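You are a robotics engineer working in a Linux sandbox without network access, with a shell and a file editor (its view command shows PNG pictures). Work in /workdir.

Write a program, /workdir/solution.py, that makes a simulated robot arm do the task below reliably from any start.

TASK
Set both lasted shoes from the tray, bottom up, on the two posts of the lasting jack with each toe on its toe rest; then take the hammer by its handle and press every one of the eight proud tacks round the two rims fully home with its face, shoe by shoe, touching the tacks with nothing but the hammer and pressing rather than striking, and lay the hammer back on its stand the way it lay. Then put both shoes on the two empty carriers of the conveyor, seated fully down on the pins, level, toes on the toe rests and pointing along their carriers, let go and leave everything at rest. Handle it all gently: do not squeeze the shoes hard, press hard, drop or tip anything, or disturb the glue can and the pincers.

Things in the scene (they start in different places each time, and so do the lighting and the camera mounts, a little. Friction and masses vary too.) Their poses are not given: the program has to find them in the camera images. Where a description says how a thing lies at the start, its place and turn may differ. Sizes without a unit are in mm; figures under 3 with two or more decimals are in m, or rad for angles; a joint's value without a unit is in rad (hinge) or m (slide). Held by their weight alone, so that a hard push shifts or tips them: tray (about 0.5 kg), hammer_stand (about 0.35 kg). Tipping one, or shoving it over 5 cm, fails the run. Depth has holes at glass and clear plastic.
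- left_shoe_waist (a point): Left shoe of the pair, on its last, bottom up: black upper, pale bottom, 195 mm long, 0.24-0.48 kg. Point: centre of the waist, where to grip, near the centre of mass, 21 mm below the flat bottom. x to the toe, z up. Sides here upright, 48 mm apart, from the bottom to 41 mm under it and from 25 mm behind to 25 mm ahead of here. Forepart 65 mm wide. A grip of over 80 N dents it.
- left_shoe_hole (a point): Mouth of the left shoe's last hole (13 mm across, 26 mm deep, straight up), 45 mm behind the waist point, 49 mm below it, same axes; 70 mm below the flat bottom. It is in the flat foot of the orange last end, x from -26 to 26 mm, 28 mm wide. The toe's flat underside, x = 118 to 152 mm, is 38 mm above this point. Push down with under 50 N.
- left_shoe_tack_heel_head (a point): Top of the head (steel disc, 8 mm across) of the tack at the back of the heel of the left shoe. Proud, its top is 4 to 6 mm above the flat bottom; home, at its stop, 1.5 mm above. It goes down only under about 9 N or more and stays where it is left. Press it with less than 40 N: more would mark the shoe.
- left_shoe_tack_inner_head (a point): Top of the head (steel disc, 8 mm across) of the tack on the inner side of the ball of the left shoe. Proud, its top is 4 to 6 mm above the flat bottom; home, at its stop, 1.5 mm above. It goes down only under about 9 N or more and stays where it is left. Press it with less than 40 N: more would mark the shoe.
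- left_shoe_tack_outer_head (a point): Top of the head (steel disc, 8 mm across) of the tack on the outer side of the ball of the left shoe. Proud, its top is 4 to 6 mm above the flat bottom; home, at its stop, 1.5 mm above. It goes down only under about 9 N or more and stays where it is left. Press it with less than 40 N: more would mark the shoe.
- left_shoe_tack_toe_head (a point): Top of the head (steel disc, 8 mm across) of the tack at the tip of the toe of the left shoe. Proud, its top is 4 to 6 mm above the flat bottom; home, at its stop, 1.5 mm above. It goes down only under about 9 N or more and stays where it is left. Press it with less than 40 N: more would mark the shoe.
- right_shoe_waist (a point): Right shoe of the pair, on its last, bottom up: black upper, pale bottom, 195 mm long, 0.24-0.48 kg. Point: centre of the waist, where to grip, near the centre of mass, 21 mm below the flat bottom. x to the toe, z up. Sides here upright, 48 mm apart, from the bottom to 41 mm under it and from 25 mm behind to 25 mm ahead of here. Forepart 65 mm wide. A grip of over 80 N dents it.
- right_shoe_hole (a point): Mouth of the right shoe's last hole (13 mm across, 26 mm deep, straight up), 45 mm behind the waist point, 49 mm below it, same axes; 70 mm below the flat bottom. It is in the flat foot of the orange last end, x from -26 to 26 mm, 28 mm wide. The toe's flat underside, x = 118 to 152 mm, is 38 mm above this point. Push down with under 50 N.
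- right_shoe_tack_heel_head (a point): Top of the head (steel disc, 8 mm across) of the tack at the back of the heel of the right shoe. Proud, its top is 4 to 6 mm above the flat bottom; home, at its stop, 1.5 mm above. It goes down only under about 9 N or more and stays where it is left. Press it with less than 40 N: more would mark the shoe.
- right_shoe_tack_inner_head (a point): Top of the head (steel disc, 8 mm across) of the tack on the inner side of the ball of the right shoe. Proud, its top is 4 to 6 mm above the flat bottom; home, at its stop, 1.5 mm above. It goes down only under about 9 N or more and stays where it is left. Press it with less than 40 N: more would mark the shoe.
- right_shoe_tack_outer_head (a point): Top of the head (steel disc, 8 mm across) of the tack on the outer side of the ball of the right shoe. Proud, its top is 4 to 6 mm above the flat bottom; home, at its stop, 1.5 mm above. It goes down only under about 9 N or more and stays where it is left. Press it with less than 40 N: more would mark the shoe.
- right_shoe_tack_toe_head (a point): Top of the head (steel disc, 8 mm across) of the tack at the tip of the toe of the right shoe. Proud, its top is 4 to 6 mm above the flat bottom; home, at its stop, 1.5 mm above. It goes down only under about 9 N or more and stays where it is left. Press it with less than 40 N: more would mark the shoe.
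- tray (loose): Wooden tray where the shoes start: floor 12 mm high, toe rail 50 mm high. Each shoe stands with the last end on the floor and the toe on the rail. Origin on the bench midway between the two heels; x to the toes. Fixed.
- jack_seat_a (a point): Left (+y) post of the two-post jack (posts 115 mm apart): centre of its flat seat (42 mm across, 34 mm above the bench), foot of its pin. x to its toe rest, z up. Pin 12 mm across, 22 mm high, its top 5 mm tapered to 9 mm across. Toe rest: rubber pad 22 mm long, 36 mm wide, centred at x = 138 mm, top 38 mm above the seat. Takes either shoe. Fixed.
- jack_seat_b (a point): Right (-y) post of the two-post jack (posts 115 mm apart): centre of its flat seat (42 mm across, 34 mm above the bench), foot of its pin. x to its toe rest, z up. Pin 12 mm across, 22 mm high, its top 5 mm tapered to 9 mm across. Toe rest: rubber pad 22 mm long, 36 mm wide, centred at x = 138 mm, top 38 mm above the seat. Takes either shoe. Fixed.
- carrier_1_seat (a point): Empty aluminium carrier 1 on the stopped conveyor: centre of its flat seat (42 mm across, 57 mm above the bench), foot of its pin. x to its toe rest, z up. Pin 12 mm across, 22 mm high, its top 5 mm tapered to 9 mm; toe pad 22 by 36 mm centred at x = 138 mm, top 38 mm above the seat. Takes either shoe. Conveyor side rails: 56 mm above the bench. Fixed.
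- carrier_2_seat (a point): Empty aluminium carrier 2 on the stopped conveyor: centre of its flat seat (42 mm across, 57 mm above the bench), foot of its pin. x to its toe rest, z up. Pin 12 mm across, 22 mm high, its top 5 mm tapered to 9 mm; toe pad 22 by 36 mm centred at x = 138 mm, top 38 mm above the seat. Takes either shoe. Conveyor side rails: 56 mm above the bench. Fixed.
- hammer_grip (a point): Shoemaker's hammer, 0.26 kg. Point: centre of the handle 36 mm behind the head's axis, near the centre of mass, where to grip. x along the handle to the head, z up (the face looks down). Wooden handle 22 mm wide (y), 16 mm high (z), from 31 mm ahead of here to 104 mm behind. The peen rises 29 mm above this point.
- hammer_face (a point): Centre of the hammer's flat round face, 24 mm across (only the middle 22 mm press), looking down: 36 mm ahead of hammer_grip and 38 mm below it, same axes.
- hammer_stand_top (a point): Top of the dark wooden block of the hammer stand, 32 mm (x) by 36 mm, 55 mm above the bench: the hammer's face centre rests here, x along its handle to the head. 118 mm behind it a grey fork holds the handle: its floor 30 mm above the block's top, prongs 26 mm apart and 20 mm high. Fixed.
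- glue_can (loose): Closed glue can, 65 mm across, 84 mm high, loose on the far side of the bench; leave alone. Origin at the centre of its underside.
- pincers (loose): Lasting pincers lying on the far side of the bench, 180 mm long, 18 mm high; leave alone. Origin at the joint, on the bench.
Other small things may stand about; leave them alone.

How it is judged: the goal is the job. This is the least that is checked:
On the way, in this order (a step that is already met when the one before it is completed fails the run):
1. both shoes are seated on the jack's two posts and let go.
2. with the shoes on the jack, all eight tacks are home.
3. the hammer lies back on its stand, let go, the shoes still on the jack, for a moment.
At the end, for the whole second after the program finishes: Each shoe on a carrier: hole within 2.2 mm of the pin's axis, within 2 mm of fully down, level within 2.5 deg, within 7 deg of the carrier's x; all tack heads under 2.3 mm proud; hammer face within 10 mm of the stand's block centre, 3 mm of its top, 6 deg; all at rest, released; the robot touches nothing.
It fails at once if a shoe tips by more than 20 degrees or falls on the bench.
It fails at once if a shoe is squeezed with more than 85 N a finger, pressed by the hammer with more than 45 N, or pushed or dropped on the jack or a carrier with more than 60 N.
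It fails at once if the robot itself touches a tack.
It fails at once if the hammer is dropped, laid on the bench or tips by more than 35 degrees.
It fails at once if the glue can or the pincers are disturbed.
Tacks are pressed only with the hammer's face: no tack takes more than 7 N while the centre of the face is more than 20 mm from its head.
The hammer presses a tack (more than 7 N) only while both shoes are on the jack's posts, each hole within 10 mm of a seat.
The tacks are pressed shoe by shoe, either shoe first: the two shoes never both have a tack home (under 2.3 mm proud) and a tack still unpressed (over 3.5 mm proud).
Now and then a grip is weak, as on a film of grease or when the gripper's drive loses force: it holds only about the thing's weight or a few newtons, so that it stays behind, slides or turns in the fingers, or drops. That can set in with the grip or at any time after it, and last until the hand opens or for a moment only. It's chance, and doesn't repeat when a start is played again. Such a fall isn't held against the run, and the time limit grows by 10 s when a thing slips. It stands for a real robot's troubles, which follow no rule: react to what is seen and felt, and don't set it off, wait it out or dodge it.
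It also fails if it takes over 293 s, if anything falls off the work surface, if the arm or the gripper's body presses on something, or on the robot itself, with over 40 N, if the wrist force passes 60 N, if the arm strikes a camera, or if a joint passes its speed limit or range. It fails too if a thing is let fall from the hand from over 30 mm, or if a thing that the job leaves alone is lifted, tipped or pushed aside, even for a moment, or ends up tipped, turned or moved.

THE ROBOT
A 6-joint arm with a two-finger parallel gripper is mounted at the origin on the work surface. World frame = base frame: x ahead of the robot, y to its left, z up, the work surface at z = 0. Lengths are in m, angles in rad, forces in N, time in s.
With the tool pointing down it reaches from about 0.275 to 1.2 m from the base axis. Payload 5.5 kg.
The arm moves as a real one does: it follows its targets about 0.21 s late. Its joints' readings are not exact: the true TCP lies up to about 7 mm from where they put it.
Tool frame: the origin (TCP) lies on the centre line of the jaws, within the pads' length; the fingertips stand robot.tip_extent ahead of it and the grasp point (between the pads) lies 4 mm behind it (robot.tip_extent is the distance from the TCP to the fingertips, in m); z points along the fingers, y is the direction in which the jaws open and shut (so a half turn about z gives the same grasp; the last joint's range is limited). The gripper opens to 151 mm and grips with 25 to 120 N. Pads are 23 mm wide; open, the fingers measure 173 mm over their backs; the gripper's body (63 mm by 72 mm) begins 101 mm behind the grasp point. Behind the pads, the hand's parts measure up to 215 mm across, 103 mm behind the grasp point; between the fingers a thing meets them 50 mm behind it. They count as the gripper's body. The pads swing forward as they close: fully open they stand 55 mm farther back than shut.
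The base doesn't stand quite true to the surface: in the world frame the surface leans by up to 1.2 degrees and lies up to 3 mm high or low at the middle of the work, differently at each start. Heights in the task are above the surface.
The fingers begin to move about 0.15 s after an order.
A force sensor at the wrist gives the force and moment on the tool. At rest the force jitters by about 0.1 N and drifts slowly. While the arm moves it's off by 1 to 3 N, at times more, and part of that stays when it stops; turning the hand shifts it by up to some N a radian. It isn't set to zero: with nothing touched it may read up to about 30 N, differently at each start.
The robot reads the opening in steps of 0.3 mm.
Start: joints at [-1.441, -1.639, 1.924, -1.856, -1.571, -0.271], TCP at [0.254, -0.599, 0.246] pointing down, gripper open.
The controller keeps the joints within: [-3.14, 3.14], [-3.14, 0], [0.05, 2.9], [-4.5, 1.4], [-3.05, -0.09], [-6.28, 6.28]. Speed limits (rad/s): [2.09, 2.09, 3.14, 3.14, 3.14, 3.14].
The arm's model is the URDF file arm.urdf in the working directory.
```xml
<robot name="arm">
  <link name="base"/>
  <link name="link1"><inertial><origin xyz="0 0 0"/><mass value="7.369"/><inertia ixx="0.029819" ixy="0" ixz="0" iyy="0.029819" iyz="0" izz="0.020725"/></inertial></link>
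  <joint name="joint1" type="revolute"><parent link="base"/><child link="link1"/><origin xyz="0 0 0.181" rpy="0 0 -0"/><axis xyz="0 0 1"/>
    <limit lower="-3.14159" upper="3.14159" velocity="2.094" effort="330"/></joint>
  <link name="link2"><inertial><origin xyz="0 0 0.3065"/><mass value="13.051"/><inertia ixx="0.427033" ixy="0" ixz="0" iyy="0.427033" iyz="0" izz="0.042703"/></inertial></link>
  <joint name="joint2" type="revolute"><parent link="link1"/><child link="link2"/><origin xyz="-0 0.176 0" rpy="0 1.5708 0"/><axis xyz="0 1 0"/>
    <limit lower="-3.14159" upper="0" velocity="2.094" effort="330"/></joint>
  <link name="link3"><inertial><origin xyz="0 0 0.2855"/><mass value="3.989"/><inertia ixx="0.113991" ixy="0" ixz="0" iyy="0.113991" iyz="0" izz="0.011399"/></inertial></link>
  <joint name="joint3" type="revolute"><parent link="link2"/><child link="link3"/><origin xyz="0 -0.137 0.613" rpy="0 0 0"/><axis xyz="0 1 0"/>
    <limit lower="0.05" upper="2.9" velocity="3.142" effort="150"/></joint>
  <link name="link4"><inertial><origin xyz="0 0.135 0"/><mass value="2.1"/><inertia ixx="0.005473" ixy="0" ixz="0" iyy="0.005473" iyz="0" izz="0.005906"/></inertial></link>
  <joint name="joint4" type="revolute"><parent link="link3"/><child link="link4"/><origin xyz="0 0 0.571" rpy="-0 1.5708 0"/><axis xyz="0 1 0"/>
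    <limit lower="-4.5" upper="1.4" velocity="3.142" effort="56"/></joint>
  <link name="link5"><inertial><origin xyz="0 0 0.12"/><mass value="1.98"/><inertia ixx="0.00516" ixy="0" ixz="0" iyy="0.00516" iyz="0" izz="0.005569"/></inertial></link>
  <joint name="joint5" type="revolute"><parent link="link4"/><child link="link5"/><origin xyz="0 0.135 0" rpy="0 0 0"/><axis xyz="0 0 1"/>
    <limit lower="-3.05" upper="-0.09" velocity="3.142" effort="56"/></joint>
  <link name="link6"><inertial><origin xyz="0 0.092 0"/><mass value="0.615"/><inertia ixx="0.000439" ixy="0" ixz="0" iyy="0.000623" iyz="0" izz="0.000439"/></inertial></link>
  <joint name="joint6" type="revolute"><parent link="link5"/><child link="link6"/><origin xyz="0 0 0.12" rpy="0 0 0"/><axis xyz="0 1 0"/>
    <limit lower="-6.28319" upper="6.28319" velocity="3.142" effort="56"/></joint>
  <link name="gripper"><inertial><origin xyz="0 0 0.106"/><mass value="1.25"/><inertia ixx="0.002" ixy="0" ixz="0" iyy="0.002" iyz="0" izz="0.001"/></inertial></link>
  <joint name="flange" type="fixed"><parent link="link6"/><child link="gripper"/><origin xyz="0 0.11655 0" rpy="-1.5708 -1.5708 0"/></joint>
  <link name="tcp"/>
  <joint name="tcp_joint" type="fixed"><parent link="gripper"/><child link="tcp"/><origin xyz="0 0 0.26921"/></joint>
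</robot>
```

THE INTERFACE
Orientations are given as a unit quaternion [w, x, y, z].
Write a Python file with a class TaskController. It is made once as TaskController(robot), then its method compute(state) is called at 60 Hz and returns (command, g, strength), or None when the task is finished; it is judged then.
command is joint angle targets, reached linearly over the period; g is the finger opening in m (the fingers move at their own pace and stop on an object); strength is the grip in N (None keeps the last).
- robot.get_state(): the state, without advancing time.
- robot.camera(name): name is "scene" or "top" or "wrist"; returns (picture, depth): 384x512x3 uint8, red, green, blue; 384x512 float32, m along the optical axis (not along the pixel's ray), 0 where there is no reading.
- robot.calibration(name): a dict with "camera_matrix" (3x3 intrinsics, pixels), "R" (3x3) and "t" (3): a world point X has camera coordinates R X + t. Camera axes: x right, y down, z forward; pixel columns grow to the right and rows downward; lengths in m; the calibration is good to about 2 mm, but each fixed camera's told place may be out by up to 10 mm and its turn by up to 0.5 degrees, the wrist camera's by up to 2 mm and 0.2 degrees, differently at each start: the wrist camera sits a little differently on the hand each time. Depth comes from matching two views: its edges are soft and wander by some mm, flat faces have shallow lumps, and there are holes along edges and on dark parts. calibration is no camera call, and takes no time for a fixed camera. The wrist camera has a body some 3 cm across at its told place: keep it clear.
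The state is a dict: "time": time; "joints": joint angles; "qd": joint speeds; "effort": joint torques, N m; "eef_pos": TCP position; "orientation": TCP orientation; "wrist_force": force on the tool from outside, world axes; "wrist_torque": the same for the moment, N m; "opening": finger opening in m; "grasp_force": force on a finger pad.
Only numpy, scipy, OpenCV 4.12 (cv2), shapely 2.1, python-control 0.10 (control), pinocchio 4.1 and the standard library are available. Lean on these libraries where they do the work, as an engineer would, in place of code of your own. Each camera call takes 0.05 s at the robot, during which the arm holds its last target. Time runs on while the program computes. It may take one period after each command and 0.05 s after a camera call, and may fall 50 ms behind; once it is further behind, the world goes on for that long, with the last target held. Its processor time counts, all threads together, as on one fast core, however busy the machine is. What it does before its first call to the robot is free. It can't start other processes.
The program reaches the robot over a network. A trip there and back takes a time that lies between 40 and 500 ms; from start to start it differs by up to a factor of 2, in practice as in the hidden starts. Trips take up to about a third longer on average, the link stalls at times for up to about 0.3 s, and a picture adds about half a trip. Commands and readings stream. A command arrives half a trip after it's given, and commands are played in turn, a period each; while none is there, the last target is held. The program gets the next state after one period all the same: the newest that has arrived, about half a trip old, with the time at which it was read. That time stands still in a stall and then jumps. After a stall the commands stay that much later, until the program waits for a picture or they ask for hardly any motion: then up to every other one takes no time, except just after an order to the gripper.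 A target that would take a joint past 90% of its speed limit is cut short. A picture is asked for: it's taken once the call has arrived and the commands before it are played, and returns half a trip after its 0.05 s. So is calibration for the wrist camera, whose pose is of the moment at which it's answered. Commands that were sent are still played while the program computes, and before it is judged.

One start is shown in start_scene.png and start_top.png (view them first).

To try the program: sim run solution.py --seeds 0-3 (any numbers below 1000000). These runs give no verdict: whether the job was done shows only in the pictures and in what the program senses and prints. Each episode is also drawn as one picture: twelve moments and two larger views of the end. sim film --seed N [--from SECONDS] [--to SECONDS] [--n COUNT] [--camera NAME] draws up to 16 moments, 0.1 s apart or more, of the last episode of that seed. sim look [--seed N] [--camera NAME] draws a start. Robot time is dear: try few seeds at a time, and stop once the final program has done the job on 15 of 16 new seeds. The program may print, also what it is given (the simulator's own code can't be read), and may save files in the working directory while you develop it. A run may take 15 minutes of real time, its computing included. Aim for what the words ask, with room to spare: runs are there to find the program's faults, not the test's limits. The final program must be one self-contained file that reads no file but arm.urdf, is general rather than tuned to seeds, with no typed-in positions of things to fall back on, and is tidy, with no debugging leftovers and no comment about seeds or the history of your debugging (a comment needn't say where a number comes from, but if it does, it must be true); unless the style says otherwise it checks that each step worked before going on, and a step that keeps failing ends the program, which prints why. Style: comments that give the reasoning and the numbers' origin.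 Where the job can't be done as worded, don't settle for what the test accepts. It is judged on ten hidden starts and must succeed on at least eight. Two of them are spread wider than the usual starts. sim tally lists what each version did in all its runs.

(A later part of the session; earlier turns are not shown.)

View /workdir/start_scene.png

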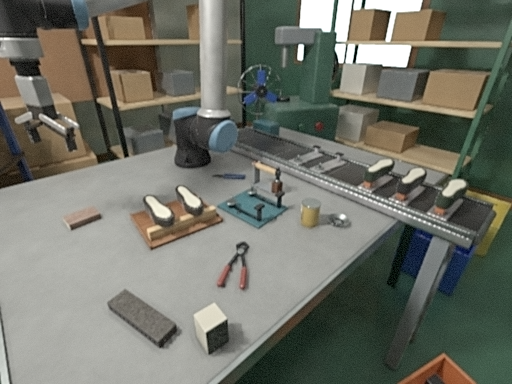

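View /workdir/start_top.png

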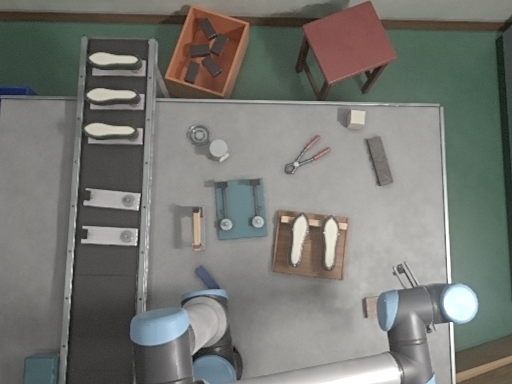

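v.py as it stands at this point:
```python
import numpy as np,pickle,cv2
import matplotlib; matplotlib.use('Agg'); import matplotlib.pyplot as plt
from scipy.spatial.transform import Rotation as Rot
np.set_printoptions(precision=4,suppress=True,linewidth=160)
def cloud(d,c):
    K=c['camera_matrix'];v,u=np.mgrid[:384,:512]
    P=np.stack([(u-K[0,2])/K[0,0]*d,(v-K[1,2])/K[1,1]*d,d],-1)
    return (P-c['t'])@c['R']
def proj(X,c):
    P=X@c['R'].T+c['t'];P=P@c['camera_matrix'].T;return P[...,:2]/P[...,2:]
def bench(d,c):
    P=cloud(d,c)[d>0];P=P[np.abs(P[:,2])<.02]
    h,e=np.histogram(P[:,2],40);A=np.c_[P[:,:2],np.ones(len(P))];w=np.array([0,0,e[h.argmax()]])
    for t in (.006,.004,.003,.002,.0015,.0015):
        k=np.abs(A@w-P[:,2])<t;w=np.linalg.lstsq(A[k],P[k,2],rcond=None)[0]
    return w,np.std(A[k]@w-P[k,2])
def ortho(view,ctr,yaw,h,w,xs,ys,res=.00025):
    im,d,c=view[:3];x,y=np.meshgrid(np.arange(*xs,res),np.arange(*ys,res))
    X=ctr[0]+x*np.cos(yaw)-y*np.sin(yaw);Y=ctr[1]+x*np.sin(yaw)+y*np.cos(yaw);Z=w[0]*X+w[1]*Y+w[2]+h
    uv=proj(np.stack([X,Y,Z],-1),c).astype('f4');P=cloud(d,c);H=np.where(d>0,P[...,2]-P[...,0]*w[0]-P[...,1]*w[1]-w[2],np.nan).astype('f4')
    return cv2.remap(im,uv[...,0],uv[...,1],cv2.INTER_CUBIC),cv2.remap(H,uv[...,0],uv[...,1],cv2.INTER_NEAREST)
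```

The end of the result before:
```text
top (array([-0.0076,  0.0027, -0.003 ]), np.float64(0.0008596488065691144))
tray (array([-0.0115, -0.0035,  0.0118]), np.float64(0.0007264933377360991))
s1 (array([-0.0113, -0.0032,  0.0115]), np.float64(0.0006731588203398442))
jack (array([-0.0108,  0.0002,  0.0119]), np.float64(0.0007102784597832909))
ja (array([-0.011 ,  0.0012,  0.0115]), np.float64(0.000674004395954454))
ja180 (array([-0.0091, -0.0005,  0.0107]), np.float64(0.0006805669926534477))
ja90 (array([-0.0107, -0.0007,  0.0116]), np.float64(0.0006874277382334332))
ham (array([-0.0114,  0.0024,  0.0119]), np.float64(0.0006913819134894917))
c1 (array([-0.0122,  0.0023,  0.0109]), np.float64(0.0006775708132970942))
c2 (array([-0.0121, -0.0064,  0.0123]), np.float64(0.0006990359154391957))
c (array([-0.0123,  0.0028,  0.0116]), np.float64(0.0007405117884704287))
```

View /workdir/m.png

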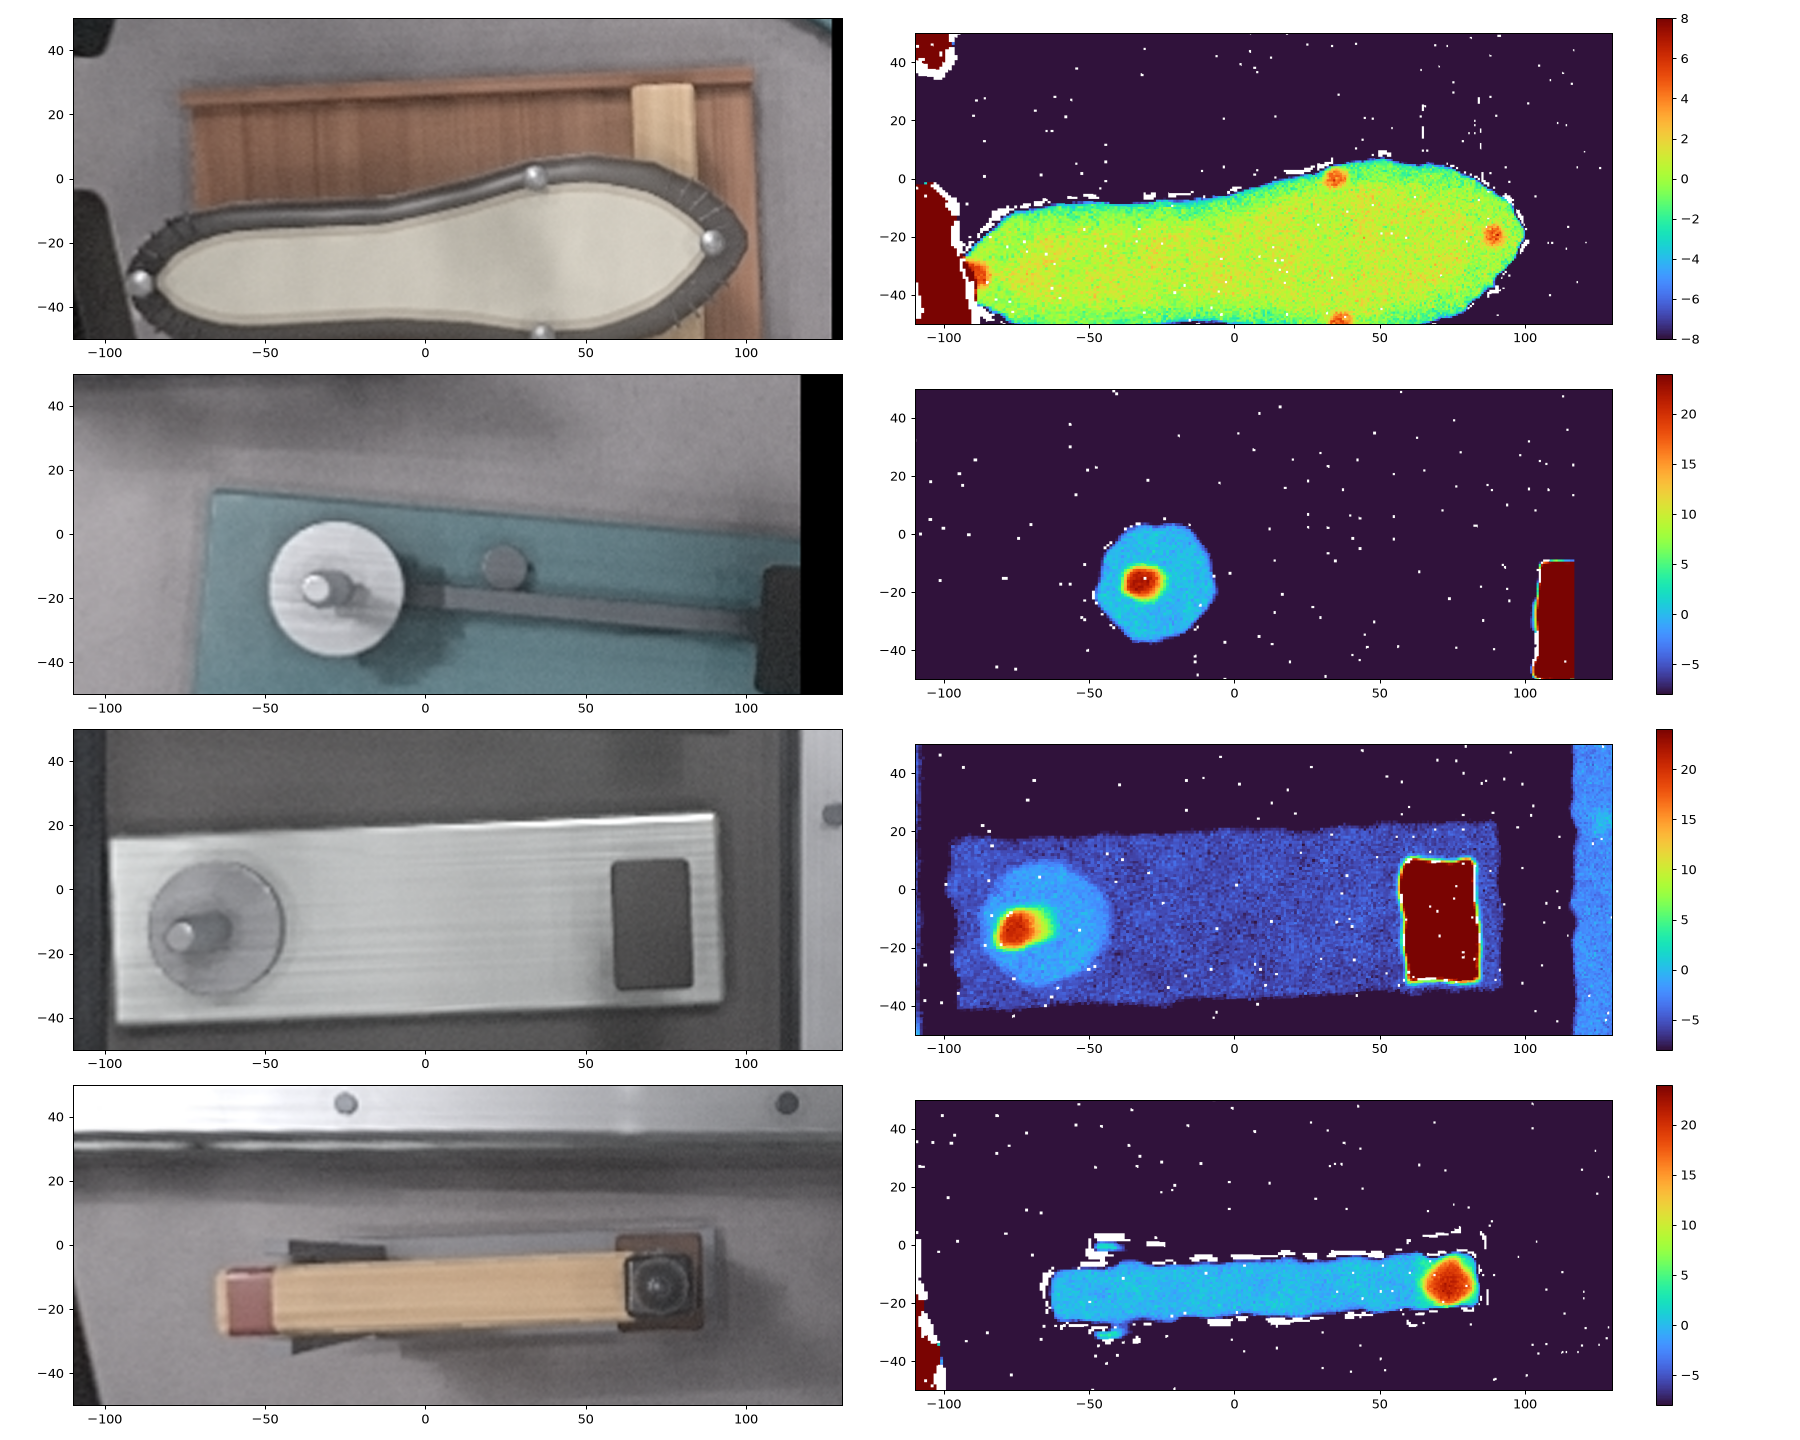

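```bash
cd /workdir; cat > p2.py <<'E'
import numpy as np, pickle, hashlib
class TaskController:
    def __init__(s,robot): s.r=robot
    def compute(s,st):
        t0=st['time']
        im,d=s.r.camera('top'); D=(im,d,s.r.calibration('top'))
        n='d/top_%s.pkl'%hashlib.md5(D[2]['t'].tobytes()).hexdigest()[:6]
        pickle.dump(D,open(n,'wb')); print(n,s.r.get_state()['time']-t0)
E
sim run p2.py --seeds 0-15 | grep top_; python -c "
from v import *
import glob
F=sorted(glob.glob('d/top_*'));print(F)
I=[pickle.load(open(f,'rb'))[0][90:330,40:440,::-1] for f in F]
cv2.imwrite('m.png',np.vstack([np.hstack(I[i:i+4]) for i in range(0,16,4)]))"
```

View /workdir/m.png

```text
    d/top_843816.pkl 0.1583
    d/top_4a2876.pkl 0.1667
    d/top_9e51eb.pkl 0.15
    d/top_24bcbd.pkl 0.1417
    d/top_1085f2.pkl 0.1583
    d/top_1c753b.pkl 0.1833
    d/top_c4229d.pkl 0.125
    d/top_99a744.pkl 0.1583
    d/top_b4c5cb.pkl 0.175
    d/top_03d3f4.pkl 0.1417
    d/top_cbdb74.pkl 0.1417
    d/top_615d9d.pkl 0.175
    d/top_9f62f2.pkl 0.1333
    d/top_9bc0fe.pkl 0.1833
    d/top_c895c6.pkl 0.125
    d/top_e47e9e.pkl 0.1833
['d/top_03d3f4.pkl', 'd/top_1085f2.pkl', 'd/top_1c753b.pkl', 'd/top_24bcbd.pkl', 'd/top_4a2876.pkl', 'd/top_615d9d.pkl', 'd/top_843816.pkl', 'd/top_99a744.pkl', 'd/top_9bc0fe.pkl', 'd/top_9e51eb.pkl', 'd/top_9f62f2.pkl', 'd/top_b4c5cb.pkl', 'd/top_c4229d.pkl', 'd/top_c895c6.pkl', 'd/top_cbdb74.pkl', 'd/top_e47e9e.pkl']
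```

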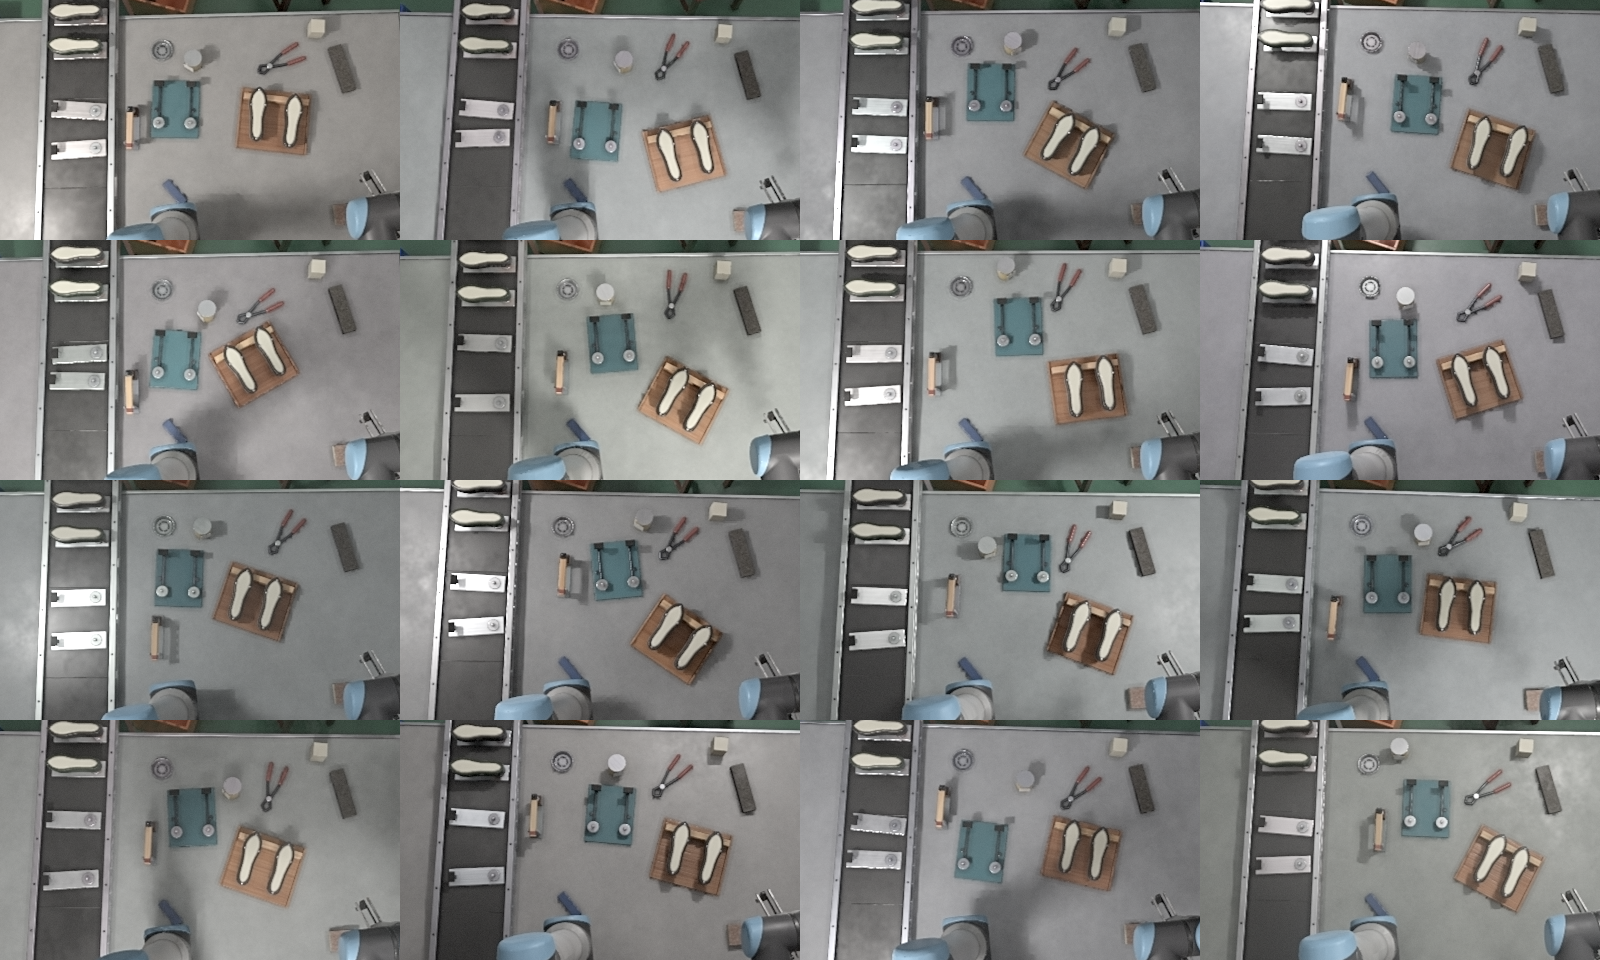

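```bash
cd /workdir; cat base.py > p3.py; cat >> p3.py <<'E'
class TaskController(Base):
    out='d/p3.pkl'
    def run(s):
        yield from s.move((.5,-.25,.25),down(.5))
        for g in (.11,.08,.06,.048,.022,0,.151):
            s.g=g; yield from s.wait(.9 if g<.15 else 1.5); s.snap('g%d'%(g*1e3))
        for n,c,y in (('A',(.520,-.208),.52),('B',(.578,-.315),.42)):
            R=down(y)
            for k,(dx,z) in enumerate(((-.02,.125),(-.06,.125))):
                yield from s.move(np.r_[c,z]+R@[dx,0,0],R); yield from s.wait(.6); s.snap(n+str(k))
        # oblique view of shoe B's heel from its right side
        hole=np.array([.578-.055*np.cos(.42),-.315-.055*np.sin(.42),.03])
        yield from s.move((.55,-.35,.27))
        R=down(.42-np.pi/2)@Rot.from_euler('y',-.62).as_matrix()
        ax=R@[-.312,0,.95]; cam=hole-.40*ax
        p=cam-R@[.084,.012,-.21]; print(p)
        yield from s.move(p+[0,0,.1],R,T=3.5); yield from s.move(p); yield from s.wait(.6); s.snap('side')
E
sim run p3.py --seeds 1;  python -c "
from v import *
D=pickle.load(open('d/p3.pkl','rb'))
N=['g80','g48','g22','A0','A1','B0','B1','side','g0']
cv2.imwrite('m.png',np.vstack([np.hstack([D[n][0][...,::-1] for n in N[i:i+3]]) for i in (0,3,6)]))"
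```

View /workdir/m.png

```text
seed 1: ran (23.39 s)
  peaks (forces smoothed over 0.04 s; joint_speed as a share of its limit): {'wrist_N': 3.27, 'joint_speed': 0.35}
  printed:
    [ 0.5926 -0.453   0.1447]
seed 1 drawn, picture: /workdir/pics/film_19_1.png
1 run
```

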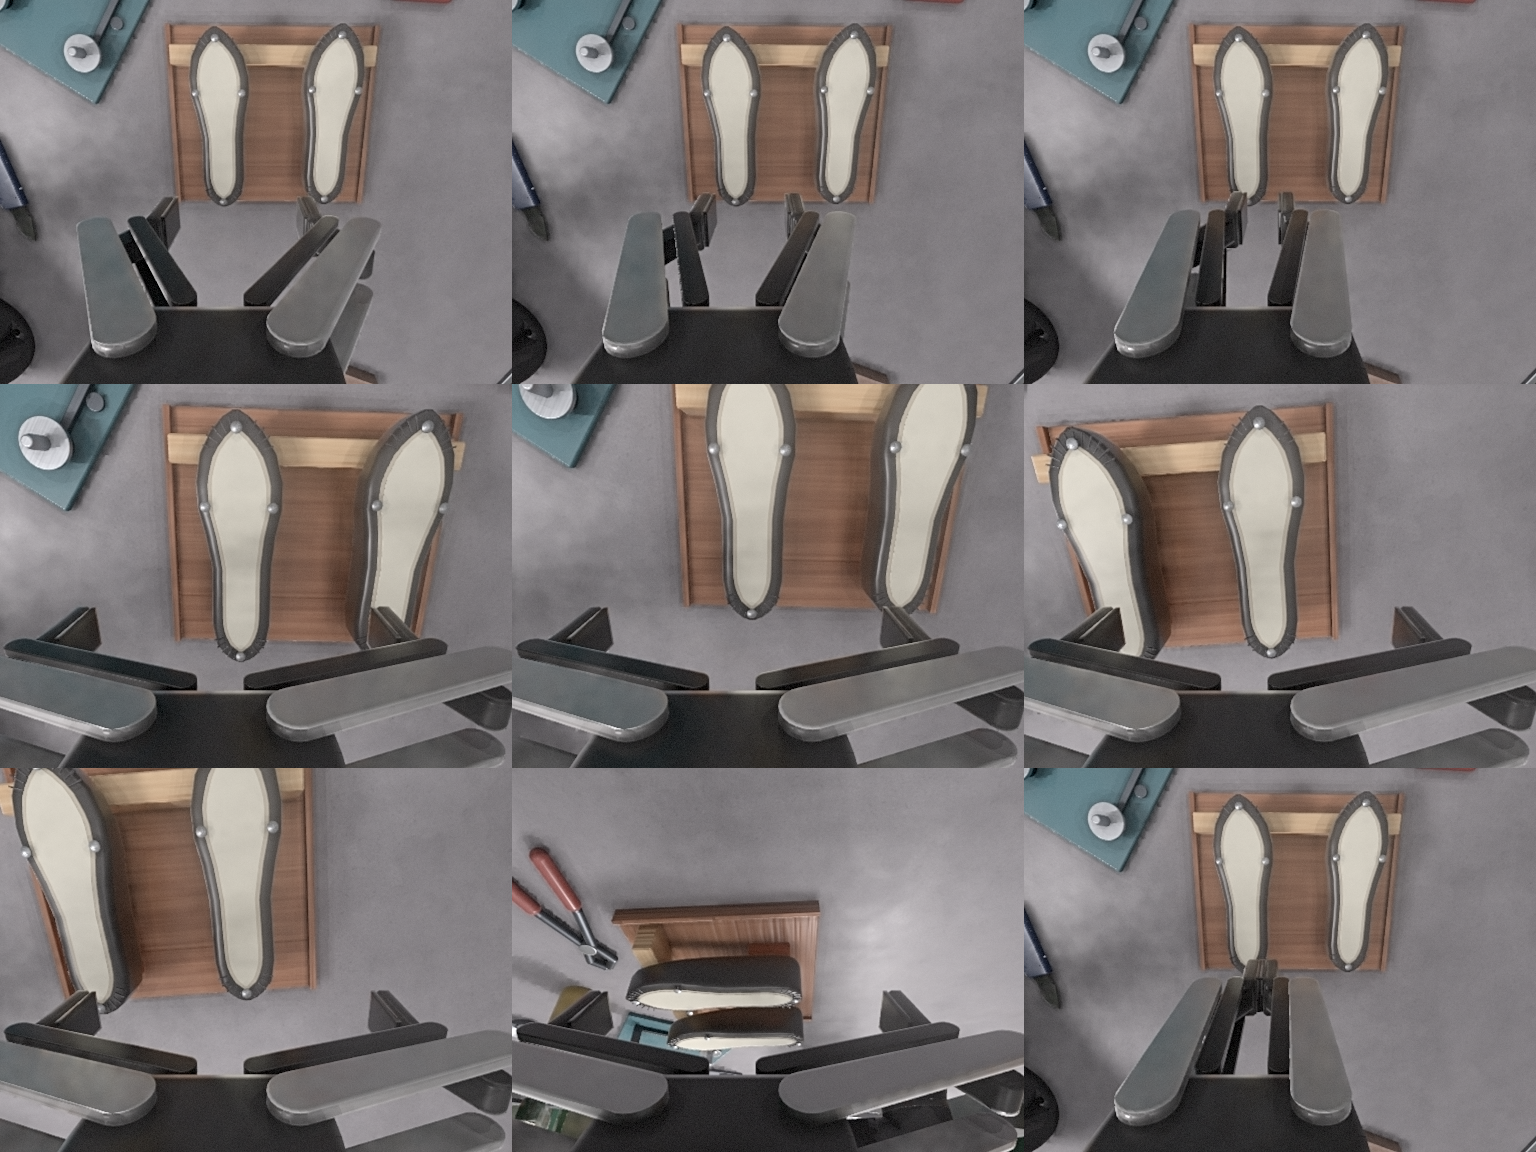

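```bash
cd /workdir; cat > t1.py <<'E'
from v import *
from scipy import ndimage as ni
D=pickle.load(open('d/p3.pkl','rb'))
f,a=plt.subplots(4,1,figsize=(18,20))
out={}
for i,(n,seed) in enumerate((('A0',(240,130)),('B0',(236,130)))):
    im,d,c,st=D[n];g=im.astype('f4').mean(2);P=cloud(d,c)
    lab,_=ni.label(g>140);m=ni.binary_opening(lab==lab[seed[1],seed[0]],iterations=3)
    k=ni.binary_erosion(m,iterations=3)&(d>0);Q=P[k];o=Q.mean(0);U=np.linalg.svd(Q-o,full_matrices=False)[2];z=U[2]*np.sign(U[2,2]);x=U[0]*np.sign(U[0,0]);y=np.cross(z,x)
    print(n,o,z,bench(d,c),np.arctan2(x[1],x[0]))
    X,Y=np.meshgrid(np.arange(-.12,.11,.0002),np.arange(-.04,.04,.0002))
    uv=proj(o+X[...,None]*x+Y[...,None]*y,c).astype('f4');I=cv2.remap(im,uv[...,0],uv[...,1],cv2.INTER_CUBIC)
    a[i].imshow(I,extent=(-120,110,-40,40),origin='lower');a[i].contour(X*1e3,Y*1e3,I.mean(2),[130],colors='r',linewidths=.5);out[n]=(o,x,y,z)
o,x,y,z=out['B0'];im,d,c,st=D['side']
X,Z=np.meshgrid(np.arange(-.12,.11,.0002),np.arange(-.085,.0,.0002))
uv=proj(o+X[...,None]*x+Z[...,None]*z-.014*y,c).astype('f4');I=cv2.remap(im,uv[...,0],uv[...,1],cv2.INTER_CUBIC)
a[2].imshow(np.clip(I*2.,0,255).astype('u1'),extent=(-120,110,-85,0),origin='lower')
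X,Y=np.meshgrid(np.arange(-.12,.11,.0002),np.arange(-.04,.04,.0002))
uv=proj(o+X[...,None]*x+Y[...,None]*y,c).astype('f4');I=cv2.remap(im,uv[...,0],uv[...,1],cv2.INTER_CUBIC)
a[3].imshow(I,extent=(-120,110,-40,40),origin='lower')
for ax in a: ax.set_xticks(range(-120,111,10));ax.grid(alpha=.3)
plt.tight_layout();plt.savefig('m.png',dpi=90)
f,a=plt.subplots(2,4,figsize=(20,12))
for ax,n in zip(a.flat,[n for n in D if n[0]=='g']):
    im,d,c,st=D[n];R=Rot.from_quat(np.roll(st['orientation'],-1)).as_matrix();P=(cloud(d,c)[d>0]-st['eef_pos'])@R*1e3;P=P[P[:,2]<30]
    ax.scatter(P[:,1],P[:,2],c=P[:,0],s=2,vmin=-30,vmax=30,cmap='turbo');ax.set_title(n+' %.4f'%st['opening']);ax.set_xlim(-110,110);ax.set_ylim(-130,30);ax.grid();ax.set_aspect(1)
plt.tight_layout();plt.savefig('m2.png',dpi=90)
E
python t1.py
```

View /workdir/m.png

View /workdir/m2.png

```text
A0 [ 0.5346 -0.1985  0.0887] [0.0109 0.0037 0.9999] (array([-0.0115, -0.0036,  0.0114]), np.float64(0.0006715507991607435)) 0.5227414561528771
B0 [ 0.5955 -0.3059  0.0879] [0.0106 0.0047 0.9999] (array([-0.0116, -0.0039,  0.0109]), np.float64(0.0006737813044840951)) 0.45281601525655435
```

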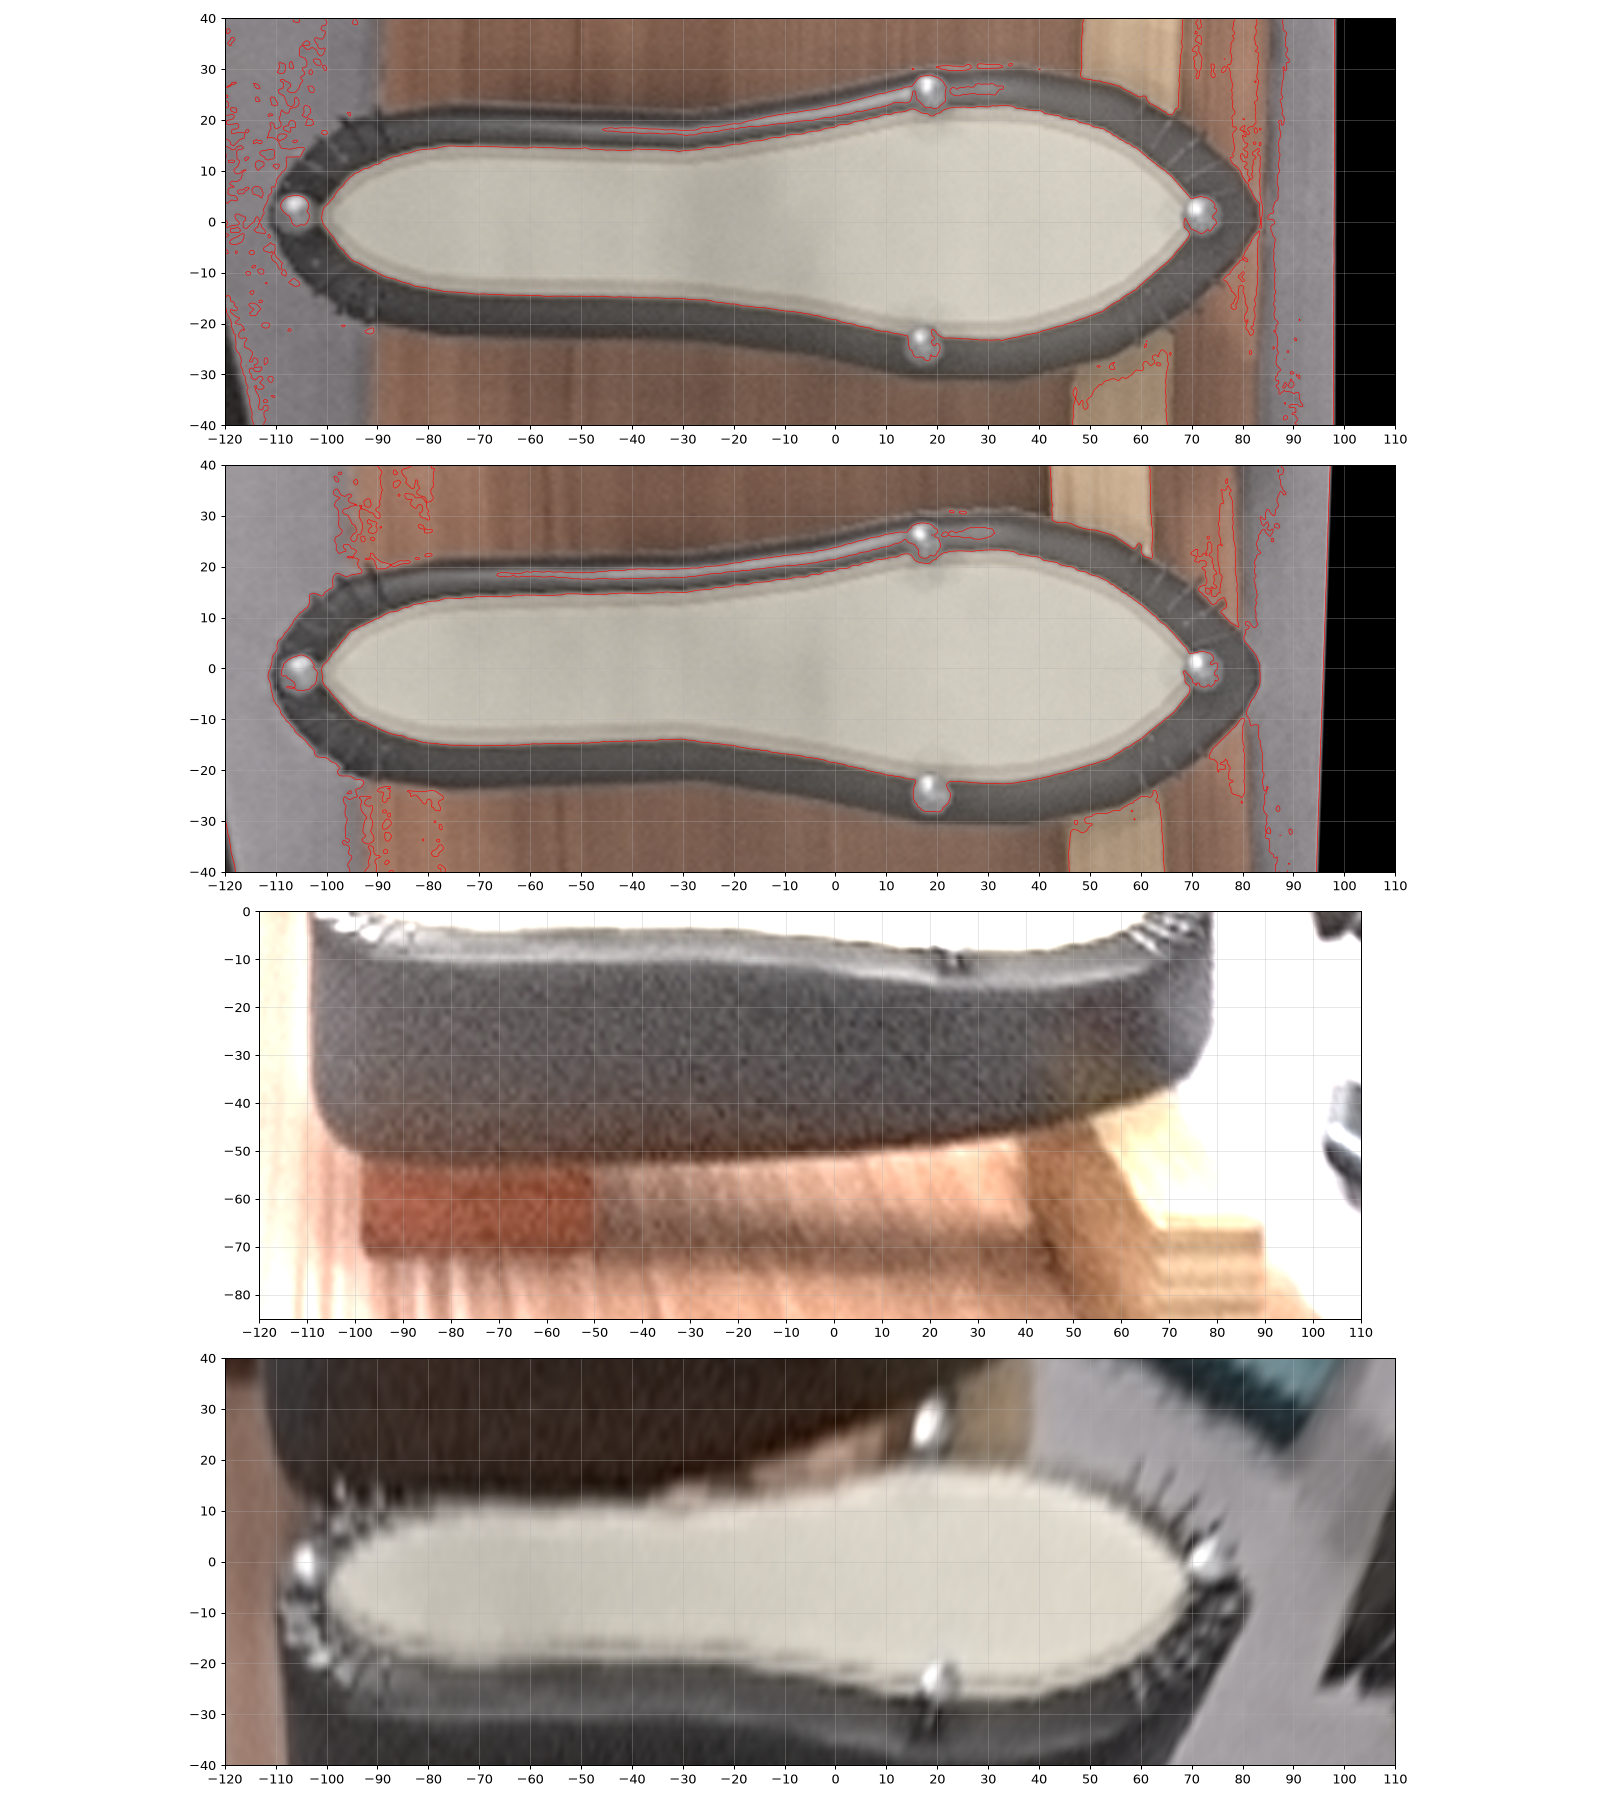

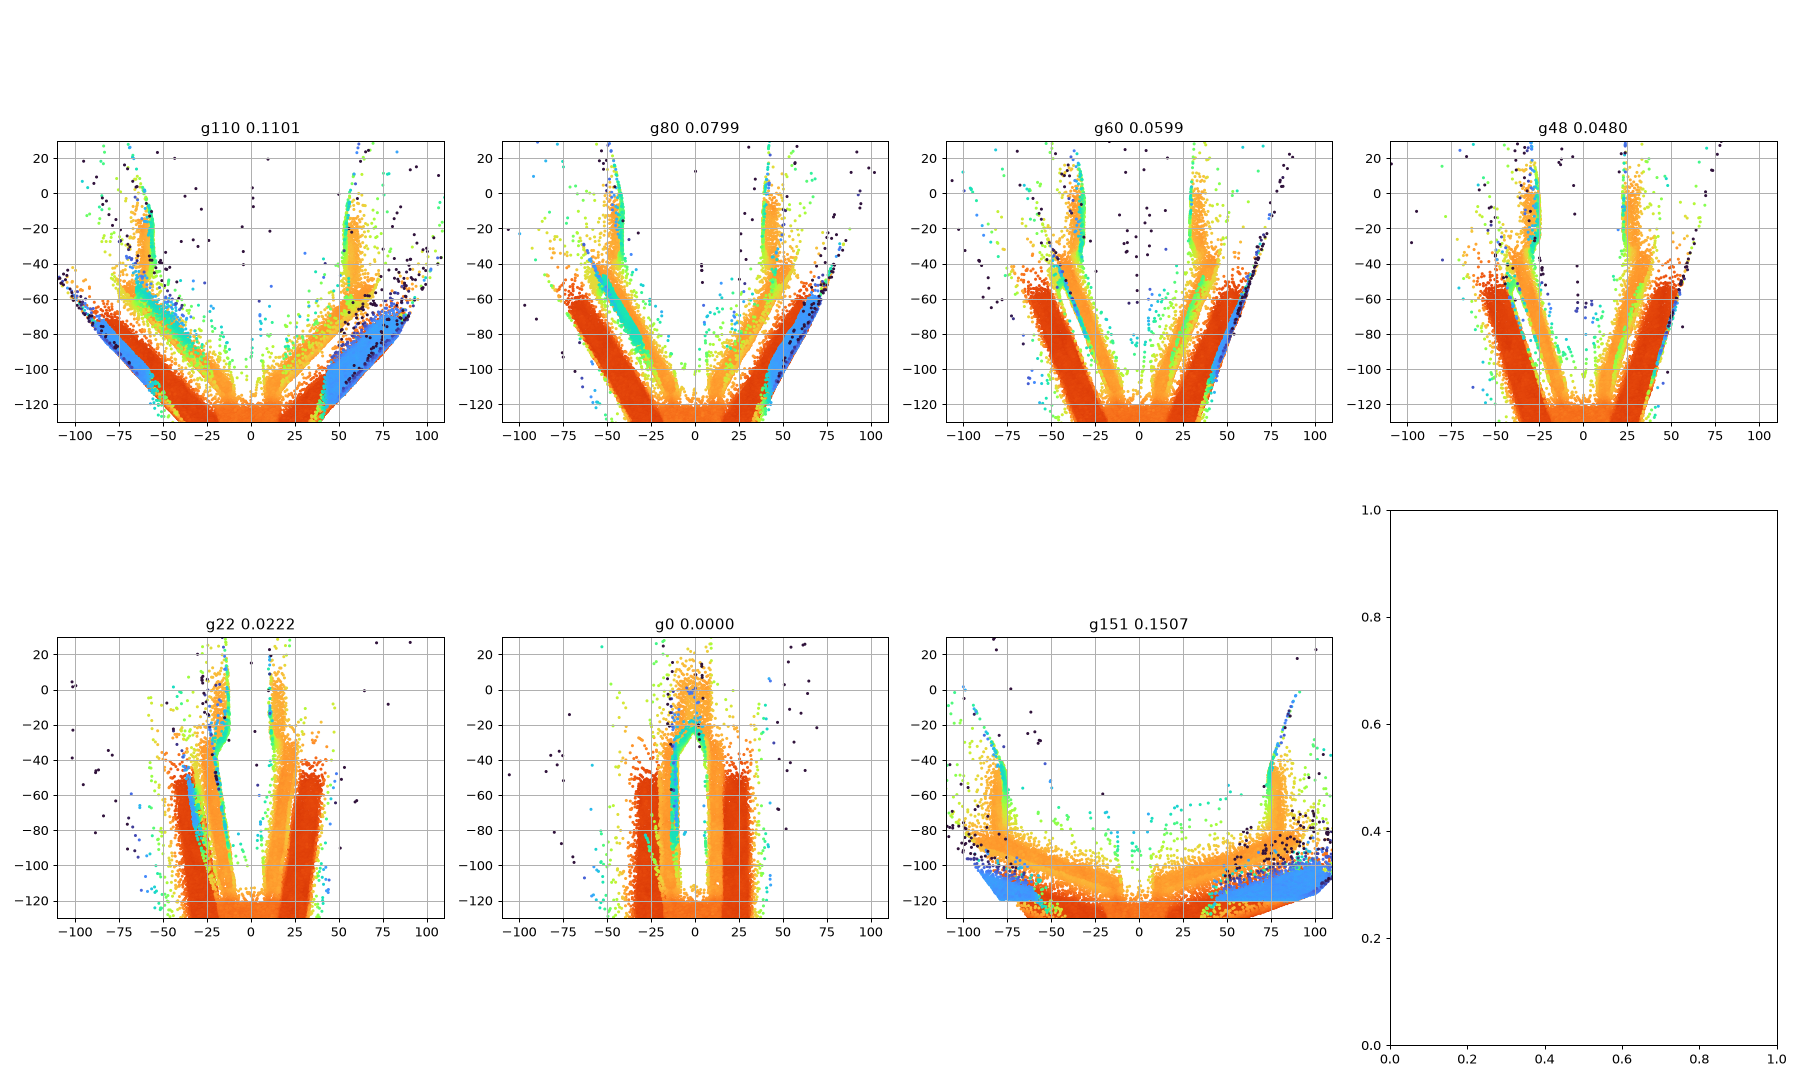

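```bash
cd /workdir; cat > t2.py <<'E'
from v import *
from scipy import ndimage as ni
D=pickle.load(open('d/p3.pkl','rb'))
xs=np.array([-69,-67,-64,-60,-54,-46,-35,-20,-8,0,8,18,28,38,48,58,66,74,82,88,93,96,98.])
res=[]
for i,(n,seed) in enumerate((('A0',(240,130)),('B0',(236,130)))):
    im,d,c,st=D[n];g=im.astype('f4').mean(2);P=cloud(d,c)
    lab,_=ni.label(g>140);m=ni.binary_opening(lab==lab[seed[1],seed[0]],iterations=3)
    k=ni.binary_erosion(m,iterations=3)&(d>0);Q=P[k];o=Q.mean(0);U=np.linalg.svd(Q-o,full_matrices=False)[2];z=U[2]*np.sign(U[2,2]);x=U[0]*np.sign(U[0,0]);y=np.cross(z,x)
    o=o-.0305*x
    Y=np.arange(0,.03,.00005);r=[]
    for X in xs:
        e=[]
        for sg in (1,-1):
            uv=proj(o+X*1e-3*x+sg*Y[:,None]*y,c);p=ni.map_coordinates(g,uv.T[::-1],order=3);e.append(sg*Y[np.argmax(p<128)]*1e3)
        r.append(e)
    res.append(np.array(r))
    X=np.arange(-.08,.11,.00005);uv=proj(o+X[:,None]*x+(.001,-.001)[i]*y,c);p=ni.map_coordinates(g,uv.T[::-1],order=3);j=1600;print(X[j-np.argmax(p[j::-1]<128)])
A,B=res
print(np.c_[xs,(A[:,0]-A[:,1])/2,(B[:,0]-B[:,1])/2,A.mean(1),B.mean(1)].round(2))
E
python t2.py
```

```text
-0.07055000000000104
-0.07045000000000105
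[[-69.     3.     3.18   0.9   -1.18]
 [-67.     5.7    5.68   0.8   -1.02]
 [-64.     8.68   8.72   0.82  -1.02]
 [-60.    10.5   10.6    0.75  -0.9 ]
 [-54.    12.72  12.78   0.72  -0.78]
 [-46.    14.32  14.42   0.58  -0.58]
 [-35.    14.58  14.7    0.17  -0.5 ]
 [-20.    14.55  14.73  -0.1   -0.03]
 [ -8.    14.68  14.52  -0.33   0.28]
 [  0.    14.53  14.48  -0.58   0.53]
 [  8.    15.35  15.45  -0.6    0.55]
 [ 18.    16.88  16.88  -0.32   0.38]
 [ 28.    18.5   18.4   -0.3    0.4 ]
 [ 38.    20.82  20.8   -0.38   0.45]
 [ 48.    24.22  24.45  -2.88  -3.7 ]
 [ 58.    22.9   22.85  -0.3    0.3 ]
 [ 66.    22.6   22.68  -0.2    0.17]
 [ 74.    20.82  20.85   0.12   0.  ]
 [ 82.    18.28  18.35   0.27  -0.2 ]
 [ 88.    14.88  14.98   0.58  -0.57]
 [ 93.    11.    11.2    0.75  -0.7 ]
 [ 96.     8.57   8.7    0.87  -0.8 ]
 [ 98.     6.38   6.52   0.98  -0.88]]
```

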